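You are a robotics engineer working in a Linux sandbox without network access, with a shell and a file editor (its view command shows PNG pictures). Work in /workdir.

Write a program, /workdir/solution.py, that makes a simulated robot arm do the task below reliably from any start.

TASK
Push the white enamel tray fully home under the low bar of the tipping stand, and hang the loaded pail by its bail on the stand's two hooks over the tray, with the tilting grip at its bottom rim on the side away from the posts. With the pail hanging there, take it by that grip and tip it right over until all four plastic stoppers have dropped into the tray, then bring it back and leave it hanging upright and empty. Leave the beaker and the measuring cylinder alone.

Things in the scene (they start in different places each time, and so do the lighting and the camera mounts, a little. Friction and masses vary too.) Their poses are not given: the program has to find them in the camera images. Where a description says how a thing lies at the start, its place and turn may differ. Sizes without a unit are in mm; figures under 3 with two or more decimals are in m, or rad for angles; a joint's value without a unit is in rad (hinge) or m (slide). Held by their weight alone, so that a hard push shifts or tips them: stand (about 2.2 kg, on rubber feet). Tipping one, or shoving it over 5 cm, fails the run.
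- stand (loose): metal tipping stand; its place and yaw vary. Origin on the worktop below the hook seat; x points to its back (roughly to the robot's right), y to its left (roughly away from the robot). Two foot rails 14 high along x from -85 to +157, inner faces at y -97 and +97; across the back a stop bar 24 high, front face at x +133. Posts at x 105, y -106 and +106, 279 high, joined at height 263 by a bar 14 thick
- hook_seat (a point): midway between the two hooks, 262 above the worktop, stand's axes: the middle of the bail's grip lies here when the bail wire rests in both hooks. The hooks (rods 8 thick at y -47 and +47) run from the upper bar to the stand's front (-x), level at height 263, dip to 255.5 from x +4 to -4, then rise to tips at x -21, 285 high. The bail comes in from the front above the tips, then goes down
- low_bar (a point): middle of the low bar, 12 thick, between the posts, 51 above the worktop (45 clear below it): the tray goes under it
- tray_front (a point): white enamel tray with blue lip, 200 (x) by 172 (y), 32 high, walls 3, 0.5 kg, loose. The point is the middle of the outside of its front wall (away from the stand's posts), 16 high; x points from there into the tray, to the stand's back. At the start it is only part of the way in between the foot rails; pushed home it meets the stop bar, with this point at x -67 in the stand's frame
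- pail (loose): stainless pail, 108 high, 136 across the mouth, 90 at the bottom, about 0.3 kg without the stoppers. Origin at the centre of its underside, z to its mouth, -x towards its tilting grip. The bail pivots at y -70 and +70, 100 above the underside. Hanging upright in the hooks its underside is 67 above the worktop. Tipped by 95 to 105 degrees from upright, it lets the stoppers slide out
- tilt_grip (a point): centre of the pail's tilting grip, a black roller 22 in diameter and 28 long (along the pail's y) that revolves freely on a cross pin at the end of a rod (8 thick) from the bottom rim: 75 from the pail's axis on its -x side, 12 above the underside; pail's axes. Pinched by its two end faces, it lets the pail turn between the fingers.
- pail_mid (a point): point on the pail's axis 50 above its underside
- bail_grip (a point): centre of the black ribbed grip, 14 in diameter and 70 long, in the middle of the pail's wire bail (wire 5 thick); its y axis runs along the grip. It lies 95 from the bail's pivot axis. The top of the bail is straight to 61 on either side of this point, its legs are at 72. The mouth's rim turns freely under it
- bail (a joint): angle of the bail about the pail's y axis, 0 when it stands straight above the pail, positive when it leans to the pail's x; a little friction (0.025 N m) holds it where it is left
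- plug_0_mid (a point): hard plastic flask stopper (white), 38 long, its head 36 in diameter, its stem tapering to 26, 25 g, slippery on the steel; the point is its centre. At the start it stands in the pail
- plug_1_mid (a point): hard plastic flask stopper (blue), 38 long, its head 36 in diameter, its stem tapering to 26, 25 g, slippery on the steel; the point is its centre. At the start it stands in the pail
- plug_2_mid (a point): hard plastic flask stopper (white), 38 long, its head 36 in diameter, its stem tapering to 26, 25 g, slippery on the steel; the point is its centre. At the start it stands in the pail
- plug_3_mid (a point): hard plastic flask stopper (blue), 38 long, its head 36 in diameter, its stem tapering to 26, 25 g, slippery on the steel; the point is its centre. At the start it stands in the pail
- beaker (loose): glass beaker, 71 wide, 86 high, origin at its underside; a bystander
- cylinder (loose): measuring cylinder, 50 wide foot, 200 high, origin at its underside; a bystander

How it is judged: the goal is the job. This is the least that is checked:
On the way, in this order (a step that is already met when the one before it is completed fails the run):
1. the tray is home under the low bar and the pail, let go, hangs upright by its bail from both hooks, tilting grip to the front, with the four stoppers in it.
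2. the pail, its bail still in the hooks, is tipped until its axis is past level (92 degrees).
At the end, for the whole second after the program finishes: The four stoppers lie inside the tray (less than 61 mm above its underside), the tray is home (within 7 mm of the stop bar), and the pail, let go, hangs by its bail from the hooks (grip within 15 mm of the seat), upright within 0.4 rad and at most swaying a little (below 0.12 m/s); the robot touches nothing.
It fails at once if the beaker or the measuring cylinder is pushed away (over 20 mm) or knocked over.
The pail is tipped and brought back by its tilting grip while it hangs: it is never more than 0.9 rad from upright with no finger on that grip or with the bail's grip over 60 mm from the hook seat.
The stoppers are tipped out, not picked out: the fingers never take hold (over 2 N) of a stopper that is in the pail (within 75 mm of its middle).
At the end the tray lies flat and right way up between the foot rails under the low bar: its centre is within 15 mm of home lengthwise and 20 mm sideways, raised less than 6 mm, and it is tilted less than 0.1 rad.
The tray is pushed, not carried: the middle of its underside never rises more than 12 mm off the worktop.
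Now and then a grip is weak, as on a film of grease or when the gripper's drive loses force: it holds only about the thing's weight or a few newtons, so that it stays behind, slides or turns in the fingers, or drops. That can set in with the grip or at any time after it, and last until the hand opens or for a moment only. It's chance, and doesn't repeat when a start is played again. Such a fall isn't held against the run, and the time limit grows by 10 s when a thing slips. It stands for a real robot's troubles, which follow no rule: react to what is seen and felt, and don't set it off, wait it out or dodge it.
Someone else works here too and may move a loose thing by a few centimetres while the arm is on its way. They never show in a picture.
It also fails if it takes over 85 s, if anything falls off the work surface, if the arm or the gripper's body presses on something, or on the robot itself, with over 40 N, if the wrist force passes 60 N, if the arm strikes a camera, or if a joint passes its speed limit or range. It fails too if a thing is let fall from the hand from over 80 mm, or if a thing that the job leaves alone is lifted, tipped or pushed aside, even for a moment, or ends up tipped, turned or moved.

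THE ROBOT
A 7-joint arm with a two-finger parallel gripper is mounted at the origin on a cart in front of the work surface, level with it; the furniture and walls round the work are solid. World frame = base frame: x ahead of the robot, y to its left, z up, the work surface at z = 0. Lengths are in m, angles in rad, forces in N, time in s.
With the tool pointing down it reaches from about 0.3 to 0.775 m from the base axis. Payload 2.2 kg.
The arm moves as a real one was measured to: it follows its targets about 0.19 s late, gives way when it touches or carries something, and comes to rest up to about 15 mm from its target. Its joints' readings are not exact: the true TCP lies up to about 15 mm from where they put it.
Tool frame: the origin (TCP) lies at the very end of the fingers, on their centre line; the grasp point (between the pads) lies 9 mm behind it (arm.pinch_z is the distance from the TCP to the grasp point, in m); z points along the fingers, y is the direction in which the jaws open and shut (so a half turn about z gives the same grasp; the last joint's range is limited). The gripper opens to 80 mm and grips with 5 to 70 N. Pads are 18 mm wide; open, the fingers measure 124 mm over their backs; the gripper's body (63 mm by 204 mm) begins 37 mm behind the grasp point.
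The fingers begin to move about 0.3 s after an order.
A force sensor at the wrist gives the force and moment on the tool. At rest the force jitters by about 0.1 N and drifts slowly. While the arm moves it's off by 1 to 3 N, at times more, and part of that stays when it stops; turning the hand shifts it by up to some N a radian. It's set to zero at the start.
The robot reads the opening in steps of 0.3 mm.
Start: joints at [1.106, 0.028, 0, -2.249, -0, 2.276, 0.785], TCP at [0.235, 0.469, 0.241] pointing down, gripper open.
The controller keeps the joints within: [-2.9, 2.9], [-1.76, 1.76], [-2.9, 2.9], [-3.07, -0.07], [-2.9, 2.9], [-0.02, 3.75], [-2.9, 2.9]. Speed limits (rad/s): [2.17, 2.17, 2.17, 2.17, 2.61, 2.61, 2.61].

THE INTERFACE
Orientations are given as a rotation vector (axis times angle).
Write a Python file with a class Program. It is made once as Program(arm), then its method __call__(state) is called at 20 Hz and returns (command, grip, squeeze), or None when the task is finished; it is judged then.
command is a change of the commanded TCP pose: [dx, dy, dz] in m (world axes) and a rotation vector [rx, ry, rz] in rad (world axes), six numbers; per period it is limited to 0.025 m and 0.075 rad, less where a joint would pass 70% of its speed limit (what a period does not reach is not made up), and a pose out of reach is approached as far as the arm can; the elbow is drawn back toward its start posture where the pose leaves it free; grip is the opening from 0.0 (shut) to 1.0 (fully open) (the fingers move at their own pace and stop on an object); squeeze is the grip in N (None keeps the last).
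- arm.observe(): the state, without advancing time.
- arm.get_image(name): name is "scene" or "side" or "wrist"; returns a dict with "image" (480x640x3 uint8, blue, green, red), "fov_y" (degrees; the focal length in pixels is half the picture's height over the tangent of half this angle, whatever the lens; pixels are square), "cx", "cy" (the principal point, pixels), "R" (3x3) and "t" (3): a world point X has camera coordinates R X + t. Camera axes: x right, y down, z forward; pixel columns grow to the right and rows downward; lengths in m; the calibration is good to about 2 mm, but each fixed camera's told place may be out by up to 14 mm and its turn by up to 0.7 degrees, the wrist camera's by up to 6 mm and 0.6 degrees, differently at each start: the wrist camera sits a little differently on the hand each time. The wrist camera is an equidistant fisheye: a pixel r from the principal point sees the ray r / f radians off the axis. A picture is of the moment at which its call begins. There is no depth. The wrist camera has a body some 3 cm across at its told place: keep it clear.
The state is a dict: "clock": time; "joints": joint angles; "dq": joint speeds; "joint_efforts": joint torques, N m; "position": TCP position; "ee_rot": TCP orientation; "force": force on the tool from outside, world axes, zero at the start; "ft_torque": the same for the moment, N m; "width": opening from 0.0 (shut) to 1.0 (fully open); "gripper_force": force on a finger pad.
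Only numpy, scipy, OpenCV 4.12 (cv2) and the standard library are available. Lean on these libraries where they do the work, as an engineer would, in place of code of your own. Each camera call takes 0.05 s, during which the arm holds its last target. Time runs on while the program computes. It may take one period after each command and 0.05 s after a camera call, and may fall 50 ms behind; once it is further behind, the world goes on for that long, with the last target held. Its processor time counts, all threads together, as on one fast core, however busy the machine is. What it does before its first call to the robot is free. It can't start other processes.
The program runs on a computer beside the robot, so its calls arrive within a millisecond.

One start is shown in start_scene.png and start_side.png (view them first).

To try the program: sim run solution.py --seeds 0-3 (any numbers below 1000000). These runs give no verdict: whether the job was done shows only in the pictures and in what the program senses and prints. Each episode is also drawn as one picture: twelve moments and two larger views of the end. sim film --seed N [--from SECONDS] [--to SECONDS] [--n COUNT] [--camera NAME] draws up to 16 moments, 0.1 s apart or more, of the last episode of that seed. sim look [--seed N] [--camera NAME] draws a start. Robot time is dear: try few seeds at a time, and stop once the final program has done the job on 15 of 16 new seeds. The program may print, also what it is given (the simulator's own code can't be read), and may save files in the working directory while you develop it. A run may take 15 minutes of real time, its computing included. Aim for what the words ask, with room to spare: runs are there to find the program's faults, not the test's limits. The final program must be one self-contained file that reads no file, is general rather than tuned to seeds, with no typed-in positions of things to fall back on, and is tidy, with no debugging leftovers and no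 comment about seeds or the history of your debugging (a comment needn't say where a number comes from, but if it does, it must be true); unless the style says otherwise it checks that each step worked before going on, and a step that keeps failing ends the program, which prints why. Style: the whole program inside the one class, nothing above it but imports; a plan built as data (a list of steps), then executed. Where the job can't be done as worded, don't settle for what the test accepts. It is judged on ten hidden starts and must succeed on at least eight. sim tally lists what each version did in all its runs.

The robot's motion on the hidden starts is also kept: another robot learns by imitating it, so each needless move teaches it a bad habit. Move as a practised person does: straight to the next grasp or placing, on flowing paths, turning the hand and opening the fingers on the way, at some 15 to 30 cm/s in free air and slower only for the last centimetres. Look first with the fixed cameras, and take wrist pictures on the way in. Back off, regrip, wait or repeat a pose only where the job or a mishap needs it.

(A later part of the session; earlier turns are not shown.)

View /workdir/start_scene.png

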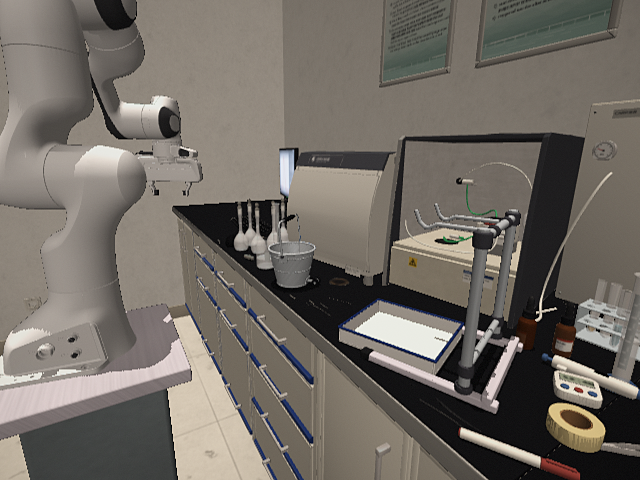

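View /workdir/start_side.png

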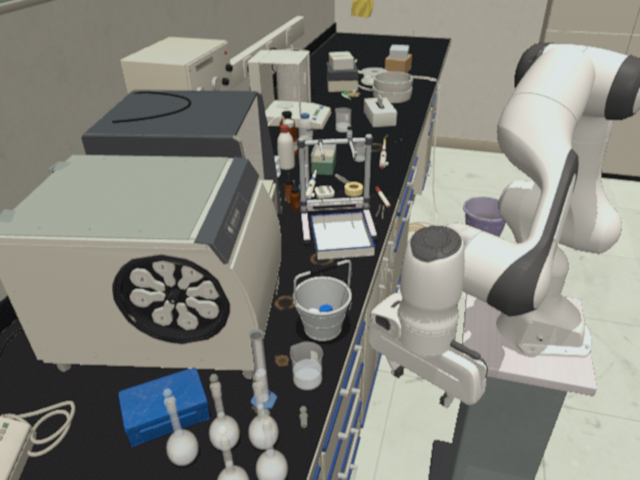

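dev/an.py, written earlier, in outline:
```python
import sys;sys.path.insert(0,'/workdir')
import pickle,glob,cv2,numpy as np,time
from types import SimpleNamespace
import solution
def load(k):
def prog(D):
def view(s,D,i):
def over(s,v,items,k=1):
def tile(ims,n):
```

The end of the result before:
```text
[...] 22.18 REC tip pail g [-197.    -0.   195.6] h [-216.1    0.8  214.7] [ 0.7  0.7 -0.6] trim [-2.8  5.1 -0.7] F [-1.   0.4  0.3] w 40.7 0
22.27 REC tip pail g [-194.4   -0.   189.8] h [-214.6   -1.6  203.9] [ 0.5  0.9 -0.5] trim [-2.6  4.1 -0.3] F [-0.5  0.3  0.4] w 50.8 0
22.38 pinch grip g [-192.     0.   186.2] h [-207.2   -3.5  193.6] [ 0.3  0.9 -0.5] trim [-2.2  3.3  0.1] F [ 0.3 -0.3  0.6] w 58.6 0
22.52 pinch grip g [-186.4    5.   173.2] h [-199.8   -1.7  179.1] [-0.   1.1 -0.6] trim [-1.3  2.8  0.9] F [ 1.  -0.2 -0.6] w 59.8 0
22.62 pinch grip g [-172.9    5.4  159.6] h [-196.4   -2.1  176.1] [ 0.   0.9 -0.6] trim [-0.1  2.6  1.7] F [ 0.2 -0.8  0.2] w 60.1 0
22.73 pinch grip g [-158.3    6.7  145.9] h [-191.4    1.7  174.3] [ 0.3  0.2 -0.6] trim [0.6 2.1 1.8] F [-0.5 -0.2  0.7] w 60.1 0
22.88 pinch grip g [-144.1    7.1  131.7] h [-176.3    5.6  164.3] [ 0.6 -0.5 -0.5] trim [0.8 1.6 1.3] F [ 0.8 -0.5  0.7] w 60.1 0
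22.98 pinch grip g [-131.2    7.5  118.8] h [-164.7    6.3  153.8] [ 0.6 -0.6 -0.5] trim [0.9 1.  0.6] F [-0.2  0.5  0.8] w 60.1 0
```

```bash
cd /workdir; cat dev/clear.py; sim film --seed 11 --from 16.6 --to 18.2 --n 8 --camera side; sim look --seed 11 --camera side; sim look --seed 11 --camera scene; sim --help
```

```text
from kin import *
S={4:[(0,.055,0,.06),(0,.075,0,.06),(0,0,-.22,.06),(0,.05,-.18,.05),(0,.08,-.14,.03),(0,.09,-.08,.03)],5:[(0,0,0,.06),(.08,.03,0,.06),(.08,-.01,0,.06)],6:[(0,0,.07,.05),(.04,.06,.085,.02),(.06,.04,.085,.02)]}
def sph(q):
    F=fk(q)[3];return np.array([np.r_[(F[k]@np.r_[s[:3],1])[:3],s[3]] for k in S for s in S[k]])
if __name__=='__main__':
 np.set_printoptions(precision=2,suppress=True,linewidth=150)
 s=[.235,.469,.241,1.106,0,0]
 for pit in(45,52,58):
  for dy in (0,1):
   for (x,y,w) in((.56,-.22,.1),(.62,-.31,.1),(.56,-.31,.45),(.62,-.22,.45),(.58,-.26,.27)):
    a=w-np.pi/2;P=lambda u,z:[x+u*np.cos(a),y+u*np.sin(a),z]
    q=q0;prev=s;o=[];b=a-dy*max(0,w-.15);pp=-np.radians(pit)
    for n,t in(('hang',P(0,.255)+[w,0,0]),('pre',P(-.18,.013)+[b,pp,0]),('push',P(-.072,.013)+[b,pp,0]),('grip',P(-.068,.075)+[a,pp,0])):
        q=go(q,prev,t);prev=t;c=sph(q)
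        if n!='hang':o.append('%s z%4.0f ymax%4.0f q7 %.2f'%(n,1e3*(c[:,2]-c[:,3]).min(),1e3*(c[[0,1,6,7,8],1]+.06).max(),q[6]))
    print(pit,dy,(x,y,w),*o)
picture: /workdir/pics/part_2_11.png
picture: /workdir/pics/look_4.png
picture: /workdir/pics/look_5.png
usage: sim [-h] {run,look,film,tally} ...

positional arguments:
  {run,look,film,tally}

options:
  -h, --help            show this help message and exit
```

View /workdir/pics/part_2_11.png

View /workdir/pics/look_5.png

View /workdir/pics/look_4.png

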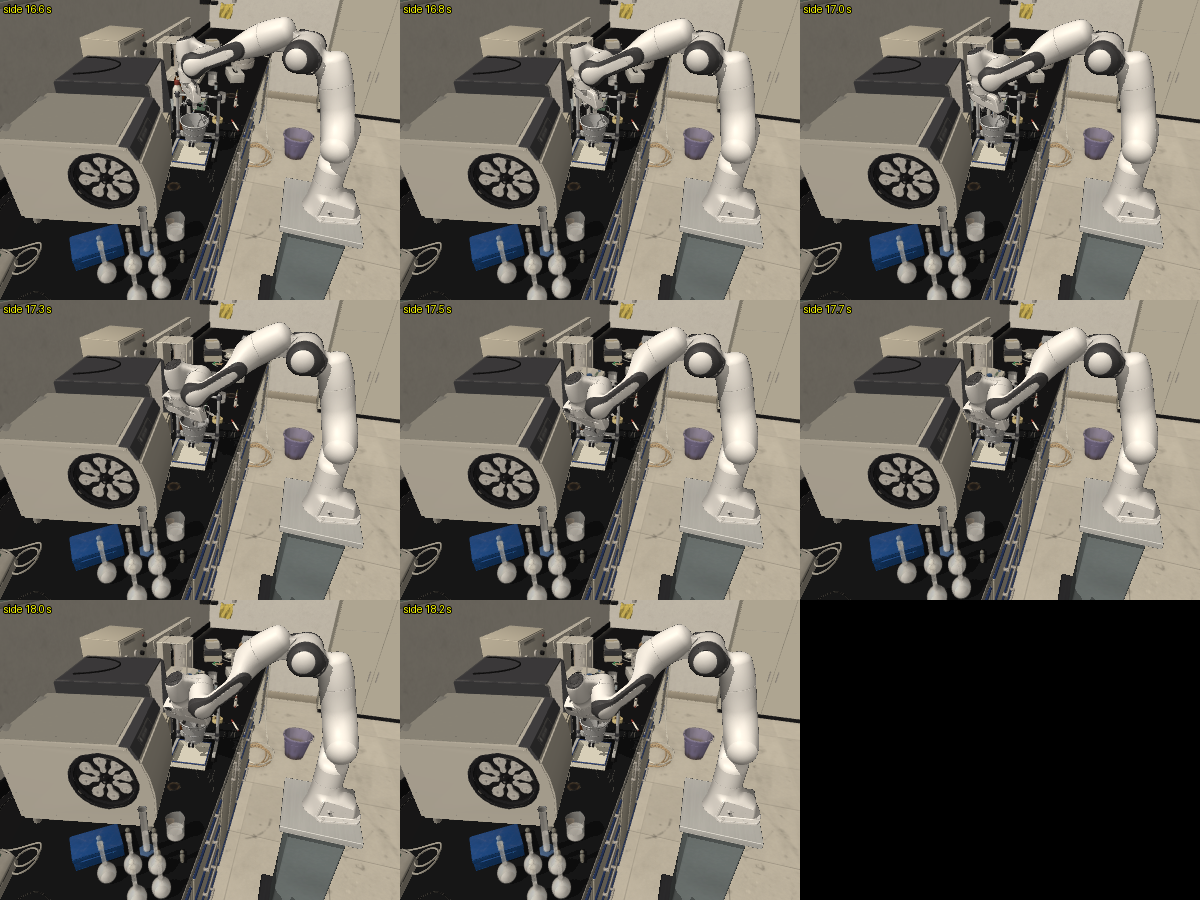

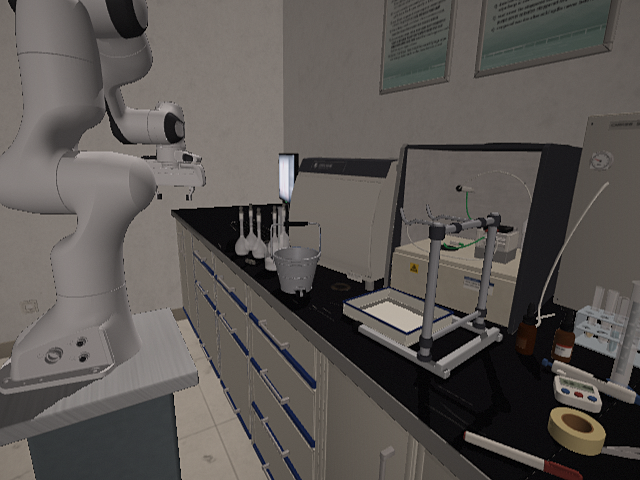

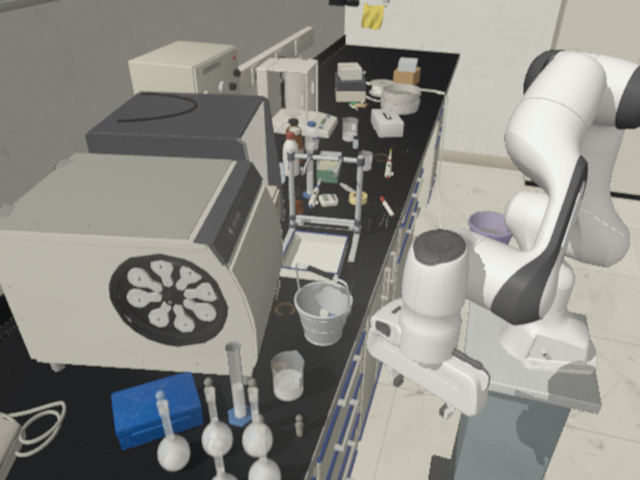

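```bash
cd /workdir/dev; cat cap.py; cat > tri0.py <<'E'
from an import *
ref=cv2.imread('/workdir/pics/look_5.png')
for f in sorted(glob.glob('/workdir/data/cap_*.pkl')):
    D=pickle.load(open(f,'rb'));print(f[-12:],type(D),list(D)[:8] if isinstance(D,dict) else len(D));break
a=cv2.resize(cv2.imread('/workdir/pics/look_5.png')[120:360,270:610],None,fx=4,fy=4,interpolation=cv2.INTER_CUBIC)
b=cv2.resize(cv2.imread('/workdir/pics/look_4.png')[80:400,160:400],None,fx=3,fy=3,interpolation=cv2.INTER_CUBIC)
cv2.imwrite('/workdir/pics/z.png',np.hstack([a,b]))
E
python3 tri0.py
```

View /workdir/pics/z.png

```text
import numpy as np, pickle, os, time
class Program:
    def __init__(s, arm):
        s.arm=arm
    def __call__(s, st):
        d={n:s.arm.get_image(n) for n in ("scene","side","wrist")}
        d['state']=st
        print(os.getcwd(), [a for a in dir(s.arm) if not a.startswith('_')], s.arm.pinch_z)
        print({k:np.round(v,3) for k,v in st.items()})
        for n in ("scene","side","wrist"):
            c=d[n]; R=np.array(c['R']);t=np.array(c['t'])
            print(n,c['fov_y'],c['cx'],c['cy'],np.round(-R.T@t,3),np.round(R,3).tolist(), list(c.keys()))
        pickle.dump(d,open('data/cap_%d.pkl'%time.time_ns(),'wb'))
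        return None
44558144.pkl <class 'dict'> ['scene', 'side', 'wrist', 'state']
```

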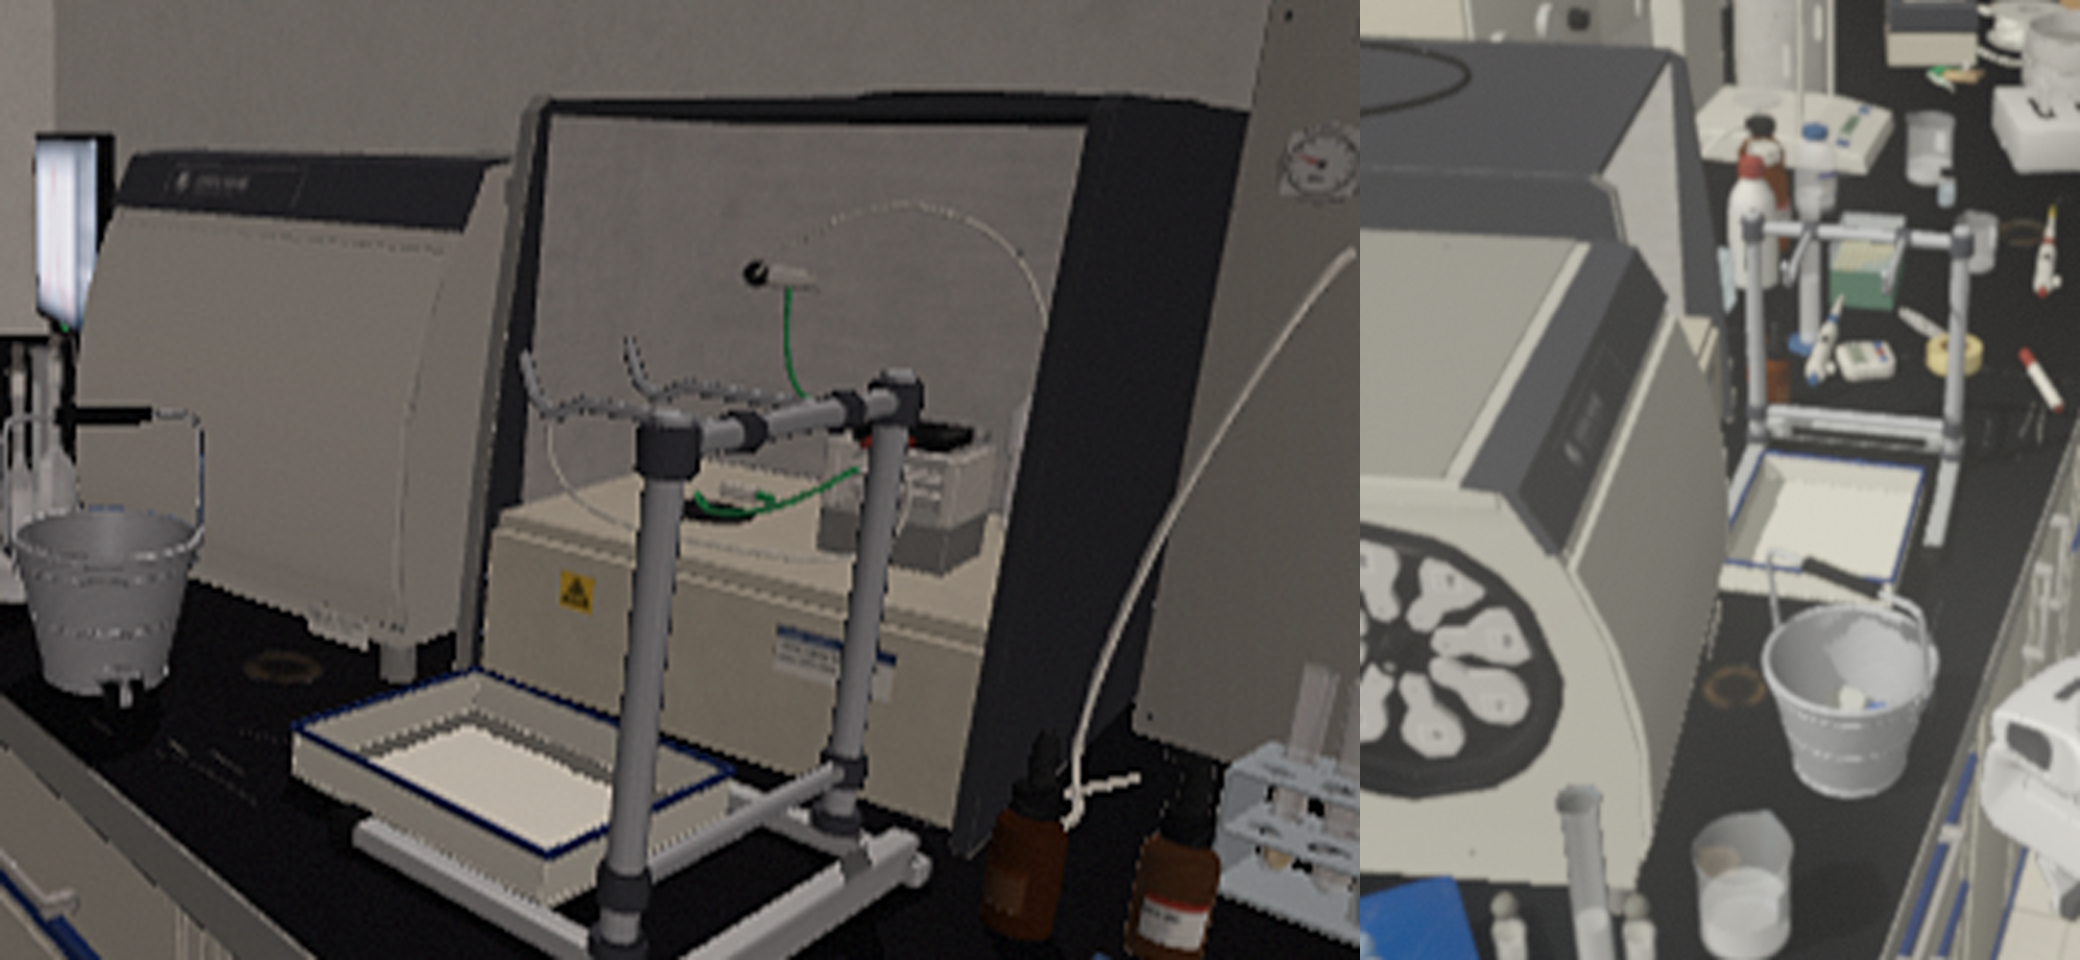

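```bash
cd /workdir/dev; cat > tri0.py <<'E'
from an import *
np.set_printoptions(precision=0)
ref=cv2.imread('/workdir/pics/look_5.png').astype(float)
C=[pickle.load(open(f,'rb')) for f in sorted(glob.glob('/workdir/data/cap_*.pkl'))]
k=int(np.argmin([np.abs(D['scene']['image']-ref).mean() for D in C]));D=C[k];print(k)
def ray(c,u,v):
    R=np.array(c['R']);f=240/np.tan(np.radians(c['fov_y'])/2);d=R.T@[(u-c['cx'])/f,(v-c['cy'])/f,1];return -R.T@c['t'],d/np.linalg.norm(d)
def tri(a,b):
    r=[ray(D['scene'],270+a[0]/4-.5,120+a[1]/4-.5),ray(D['side'],160+(b[0]-1360)/3-.5,80+b[1]/3-.5)]
    A=[np.eye(3)-np.outer(d,d) for _,d in r];p=np.linalg.solve(sum(A),sum(M@o for M,(o,_) in zip(A,r)));return p*1e3,np.linalg.norm(A[0]@(p-r[0][0]))*1e3
for n,a,b in (('dark top y+',(545,100),(1595,178)),('dark top y-',(1110,97),(1675,52)),('beige top y+',(135,155),(1500,490)),('beige top y-',(490,160),(1632,243)),('band y+',(115,207),(1555,552)),('band y-',(465,232),(1668,298)),('post out',(897,378),(1753,218)),('post in',(668,415),(1962,232)),('tip out',(630,340),(1790,262)),('ring',(282,667),(1737,688))): print(n,*tri(a,b))
def onz(cam,u,v,z):
    o,d=ray(D[cam],u,v);return (o+d*(z-o[2])/d[2])*1e3
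print('dark foot',onz('scene',270+955/4,120+855/4,0),onz('scene',270+460/4,120+675/4,0),'beige foot',onz('scene',270+398/4,120+682/4,0),onz('side',160+(1635-1360)/3,80+930/3,0),'beige bottom',onz('side',160+(1648-1360)/3,80+885/3,.025))
np.set_printoptions(precision=1)
for i,D in enumerate(C):
    s=solution.Program(SimpleNamespace(pinch_z=.0088,get_image=lambda n:D[n]));s.sense(D['state']);next(s.survey());print(i,fmt(s.poses['stand']),'  ',fmt(s.poses['pail']))
E
python3 tri0.py
```

```text
11
dark top y+ [772. -14. 425.] 10.615455466056273
dark top y- [ 847. -353.  422.] 7.195124549896057
beige top y+ [655. 366. 381.] 15.651370700042321
beige top y- [737.  -1. 381.] 9.240006767690142
band y+ [629. 354. 334.] 14.754213166926432
band y- [711.  -9. 332.] 10.000532222369586
post out [ 754. -316.  273.] 9.557073287572152
post in [ 544. -340.  276.] 10.666039660672219
tip out [ 673. -200.  285.] 11.598649689594593
ring [627.  66.  -3.] 15.41727181661895
dark foot [ 769. -377.    0.] [704. -37.   0.] beige foot [655. -25.   0.] [613. 340.   0.] beige bottom [611. 317.  25.]
0  577.4 -291.2    0.0 |  -66.8    0.0    0.0    0.0     519.1  -46.9   98.6 |  336.4    0.0    0.0  -20.1
1  601.6 -230.1    0.0 |  -82.7    0.0    0.0    0.0     501.3  141.1  101.9 |  292.3   -0.0    0.0   -0.0
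2  576.3 -265.9    0.0 |  -81.2    0.0    0.0    0.0     475.9  132.0  101.3 |  260.2   -0.0   -0.0   -2.9
3  570.5 -266.1    0.0 |  -73.3    0.0    0.0    0.0     488.2  138.2   99.3 |   72.2    0.0   -0.0  -11.5
4  559.1 -258.5    0.0 |  -76.7    0.0    0.0    0.0     449.3  136.1  101.6 |  308.3   -0.0   -0.0   22.9
5  599.3 -224.2    0.0 |  -76.7    0.0    0.0    0.0     531.3   17.8   99.8 |  284.3   -0.0    0.0   17.2
6  597.4 -292.7    0.0 |  -81.4    0.0    0.0    0.0     498.2   96.3  100.4 |  164.4   -0.0    0.0    0.0
7  579.0 -252.3    0.0 |  -79.3    0.0    0.0    0.0     498.0  121.8  100.8 |  208.1   -0.0    0.0   -5.7
8  609.1 -305.1    0.0 |  -80.6    0.0    0.0    0.0     516.0  137.9  102.1 |  316.4   -0.0   -0.0  -17.2
9  579.8 -250.9    0.0 |  -81.3    0.0    0.0    0.0     494.2   99.8  101.0 |  220.1   -0.0    0.0   11.5
10  595.5 -249.8    0.0 |  -70.1    0.0    0.0    0.0     459.2   84.1  100.7 |  276.3   -0.0   -0.0   -0.0
11  621.2 -248.6    0.0 |  -81.8    0.0    0.0    0.0     498.0  110.0   99.6 |   76.2    0.0    0.0    5.7
12  562.3 -218.6    0.0 |  -79.1    0.0    0.0    0.0     501.5   92.0   99.0 |   80.2    0.0   -0.0  -22.9
13  619.5 -217.0    0.0 |  -76.7    0.0    0.0    0.0     527.3   73.9  100.3 |  128.3   -0.0    0.0   -8.6
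14  573.8 -263.1    0.0 |  -82.2    0.0    0.0    0.0     511.1  112.7  102.0 |  132.4    0.0   -0.0   -8.6
15  572.8 -301.0    0.0 |  -75.3    0.0    0.0    0.0     502.6  -10.9  101.6 |  280.3    0.0   -0.0    5.7
```

```bash
cd /workdir/dev; cat > tri1.py <<'E'
from an import *
from scipy.optimize import least_squares
C=[pickle.load(open(f,'rb')) for f in sorted(glob.glob('/workdir/data/cap_*.pkl'))];D=C[11]
s=solution.Program(SimpleNamespace(pinch_z=.0088,get_image=lambda n:D[n]));s.sense(D['state']);next(s.survey());print(s.mount.true*1e3,s.tray_in_stand())
v=s.take('wrist')
uv=(np.array([(342,848),(293,937),(421,937),(325,1043),(407,1043),(246,757),(440,714),(289,888),(404,885)])-(0,675))*640/600
def setv(h): v.turn=s.mount.turn@s.turn(h).T;v.eye=s.point(h,s.mount.true)
def res(p):
    setv(p[:6]);X=np.array([(-75,0,79),(0,-68,175),(0,68,175),(0,-35,262),(0,35,262),(p[6]*1e3,-86,32),(p[6]*1e3,86,32),(105,-106,51),(105,106,51)])/1e3
    return (np.transpose(s.project(v,X))-uv).ravel()
r=least_squares(res,[-.15,0,.27,2.9,0,.3,-.14],loss='soft_l1',f_scale=3);print(r.x[:3]*1e3,np.degrees(r.x[3:6]),r.x[6],r.fun)
h=r.x[:6];st=s.poses['stand']
for y in(-.102,.102):
  for x in(-.031,.031):
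    for z in(.037,.1): p=s.point(h,(x,y,z));print((x,y,z),p*1e3,s.point(st,p)*1e3)
setv(h)
def onz(u,w,z):
    a=(np.array([u,w-675])*640/600-v.centre)/v.focal;t=np.linalg.norm(a);d=v.turn.T@np.r_[a/t*np.sin(t),np.cos(t)];return (v.eye+d*(z-v.eye[2])/d[2])*1e3
print('base line',[onz(u,w,0) for u,w in((480,680),(462,770),(447,850))])
Dr=load('');s=prog(Dr);idx=[i for i,x in enumerate(Dr['shots']) if x[0]=='wrist' and (5.9<x[1]<20)];ims=[]
for i in idx[::max(1,len(idx)//12)][:12]:
    im=(255*(Dr['shots'][i][2]['image']/255.)**.7).astype(np.uint8);cv2.putText(im,'%d %.1f'%(i,Dr['shots'][i][1]),(5,22),0,.7,(0,255,255),2);ims.append(im)
cv2.imwrite('/workdir/pics/z.png',tile(ims,3))
E
python3 tri1.py
```

View /workdir/pics/z.png

```text
[87.8 21.4 84.1] [-0.2  0.   0. ]
[-252.2    1.7  267.1] [169.4   0.1  45.2] -0.16075664527117492 [  8.5  -9.    1.6  23.4   0.8  15.6   1.3  -3.2 -12.2  -6.4  -5.2  -3.5  -0.9  22.2  -6.7   6.   24.7  -1.5]
(-0.031, -0.102, 0.037) [-237.7  102.9  315. ] [689.1   1.4 315. ]
(-0.031, -0.102, 0.1) [-281.6  111.2  359.4] [691.   46.  359.4]
(0.031, -0.102, 0.037) [-280.7  110.8  271. ] [690.8  45.1 271. ]
(0.031, -0.102, 0.1) [-324.6  119.1  315.5] [692.7  89.7 315.5]
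(-0.031, 0.102, 0.037) [-275.2  -97.7  315.4] [485.2   9.9 315.4]
(-0.031, 0.102, 0.1) [-319.1  -89.4  359.8] [487.2  54.5 359.8]
(0.031, 0.102, 0.037) [-318.2  -89.7  271.4] [487.   53.6 271.4]
(0.031, 0.102, 0.1) [-362.1  -81.4  315.9] [488.9  98.2 315.9]
base line [array([-197.9,  128. ,    0. ]), array([-77.8, 130.8,   0. ]), array([100.9, 144.6,   0. ])]
```

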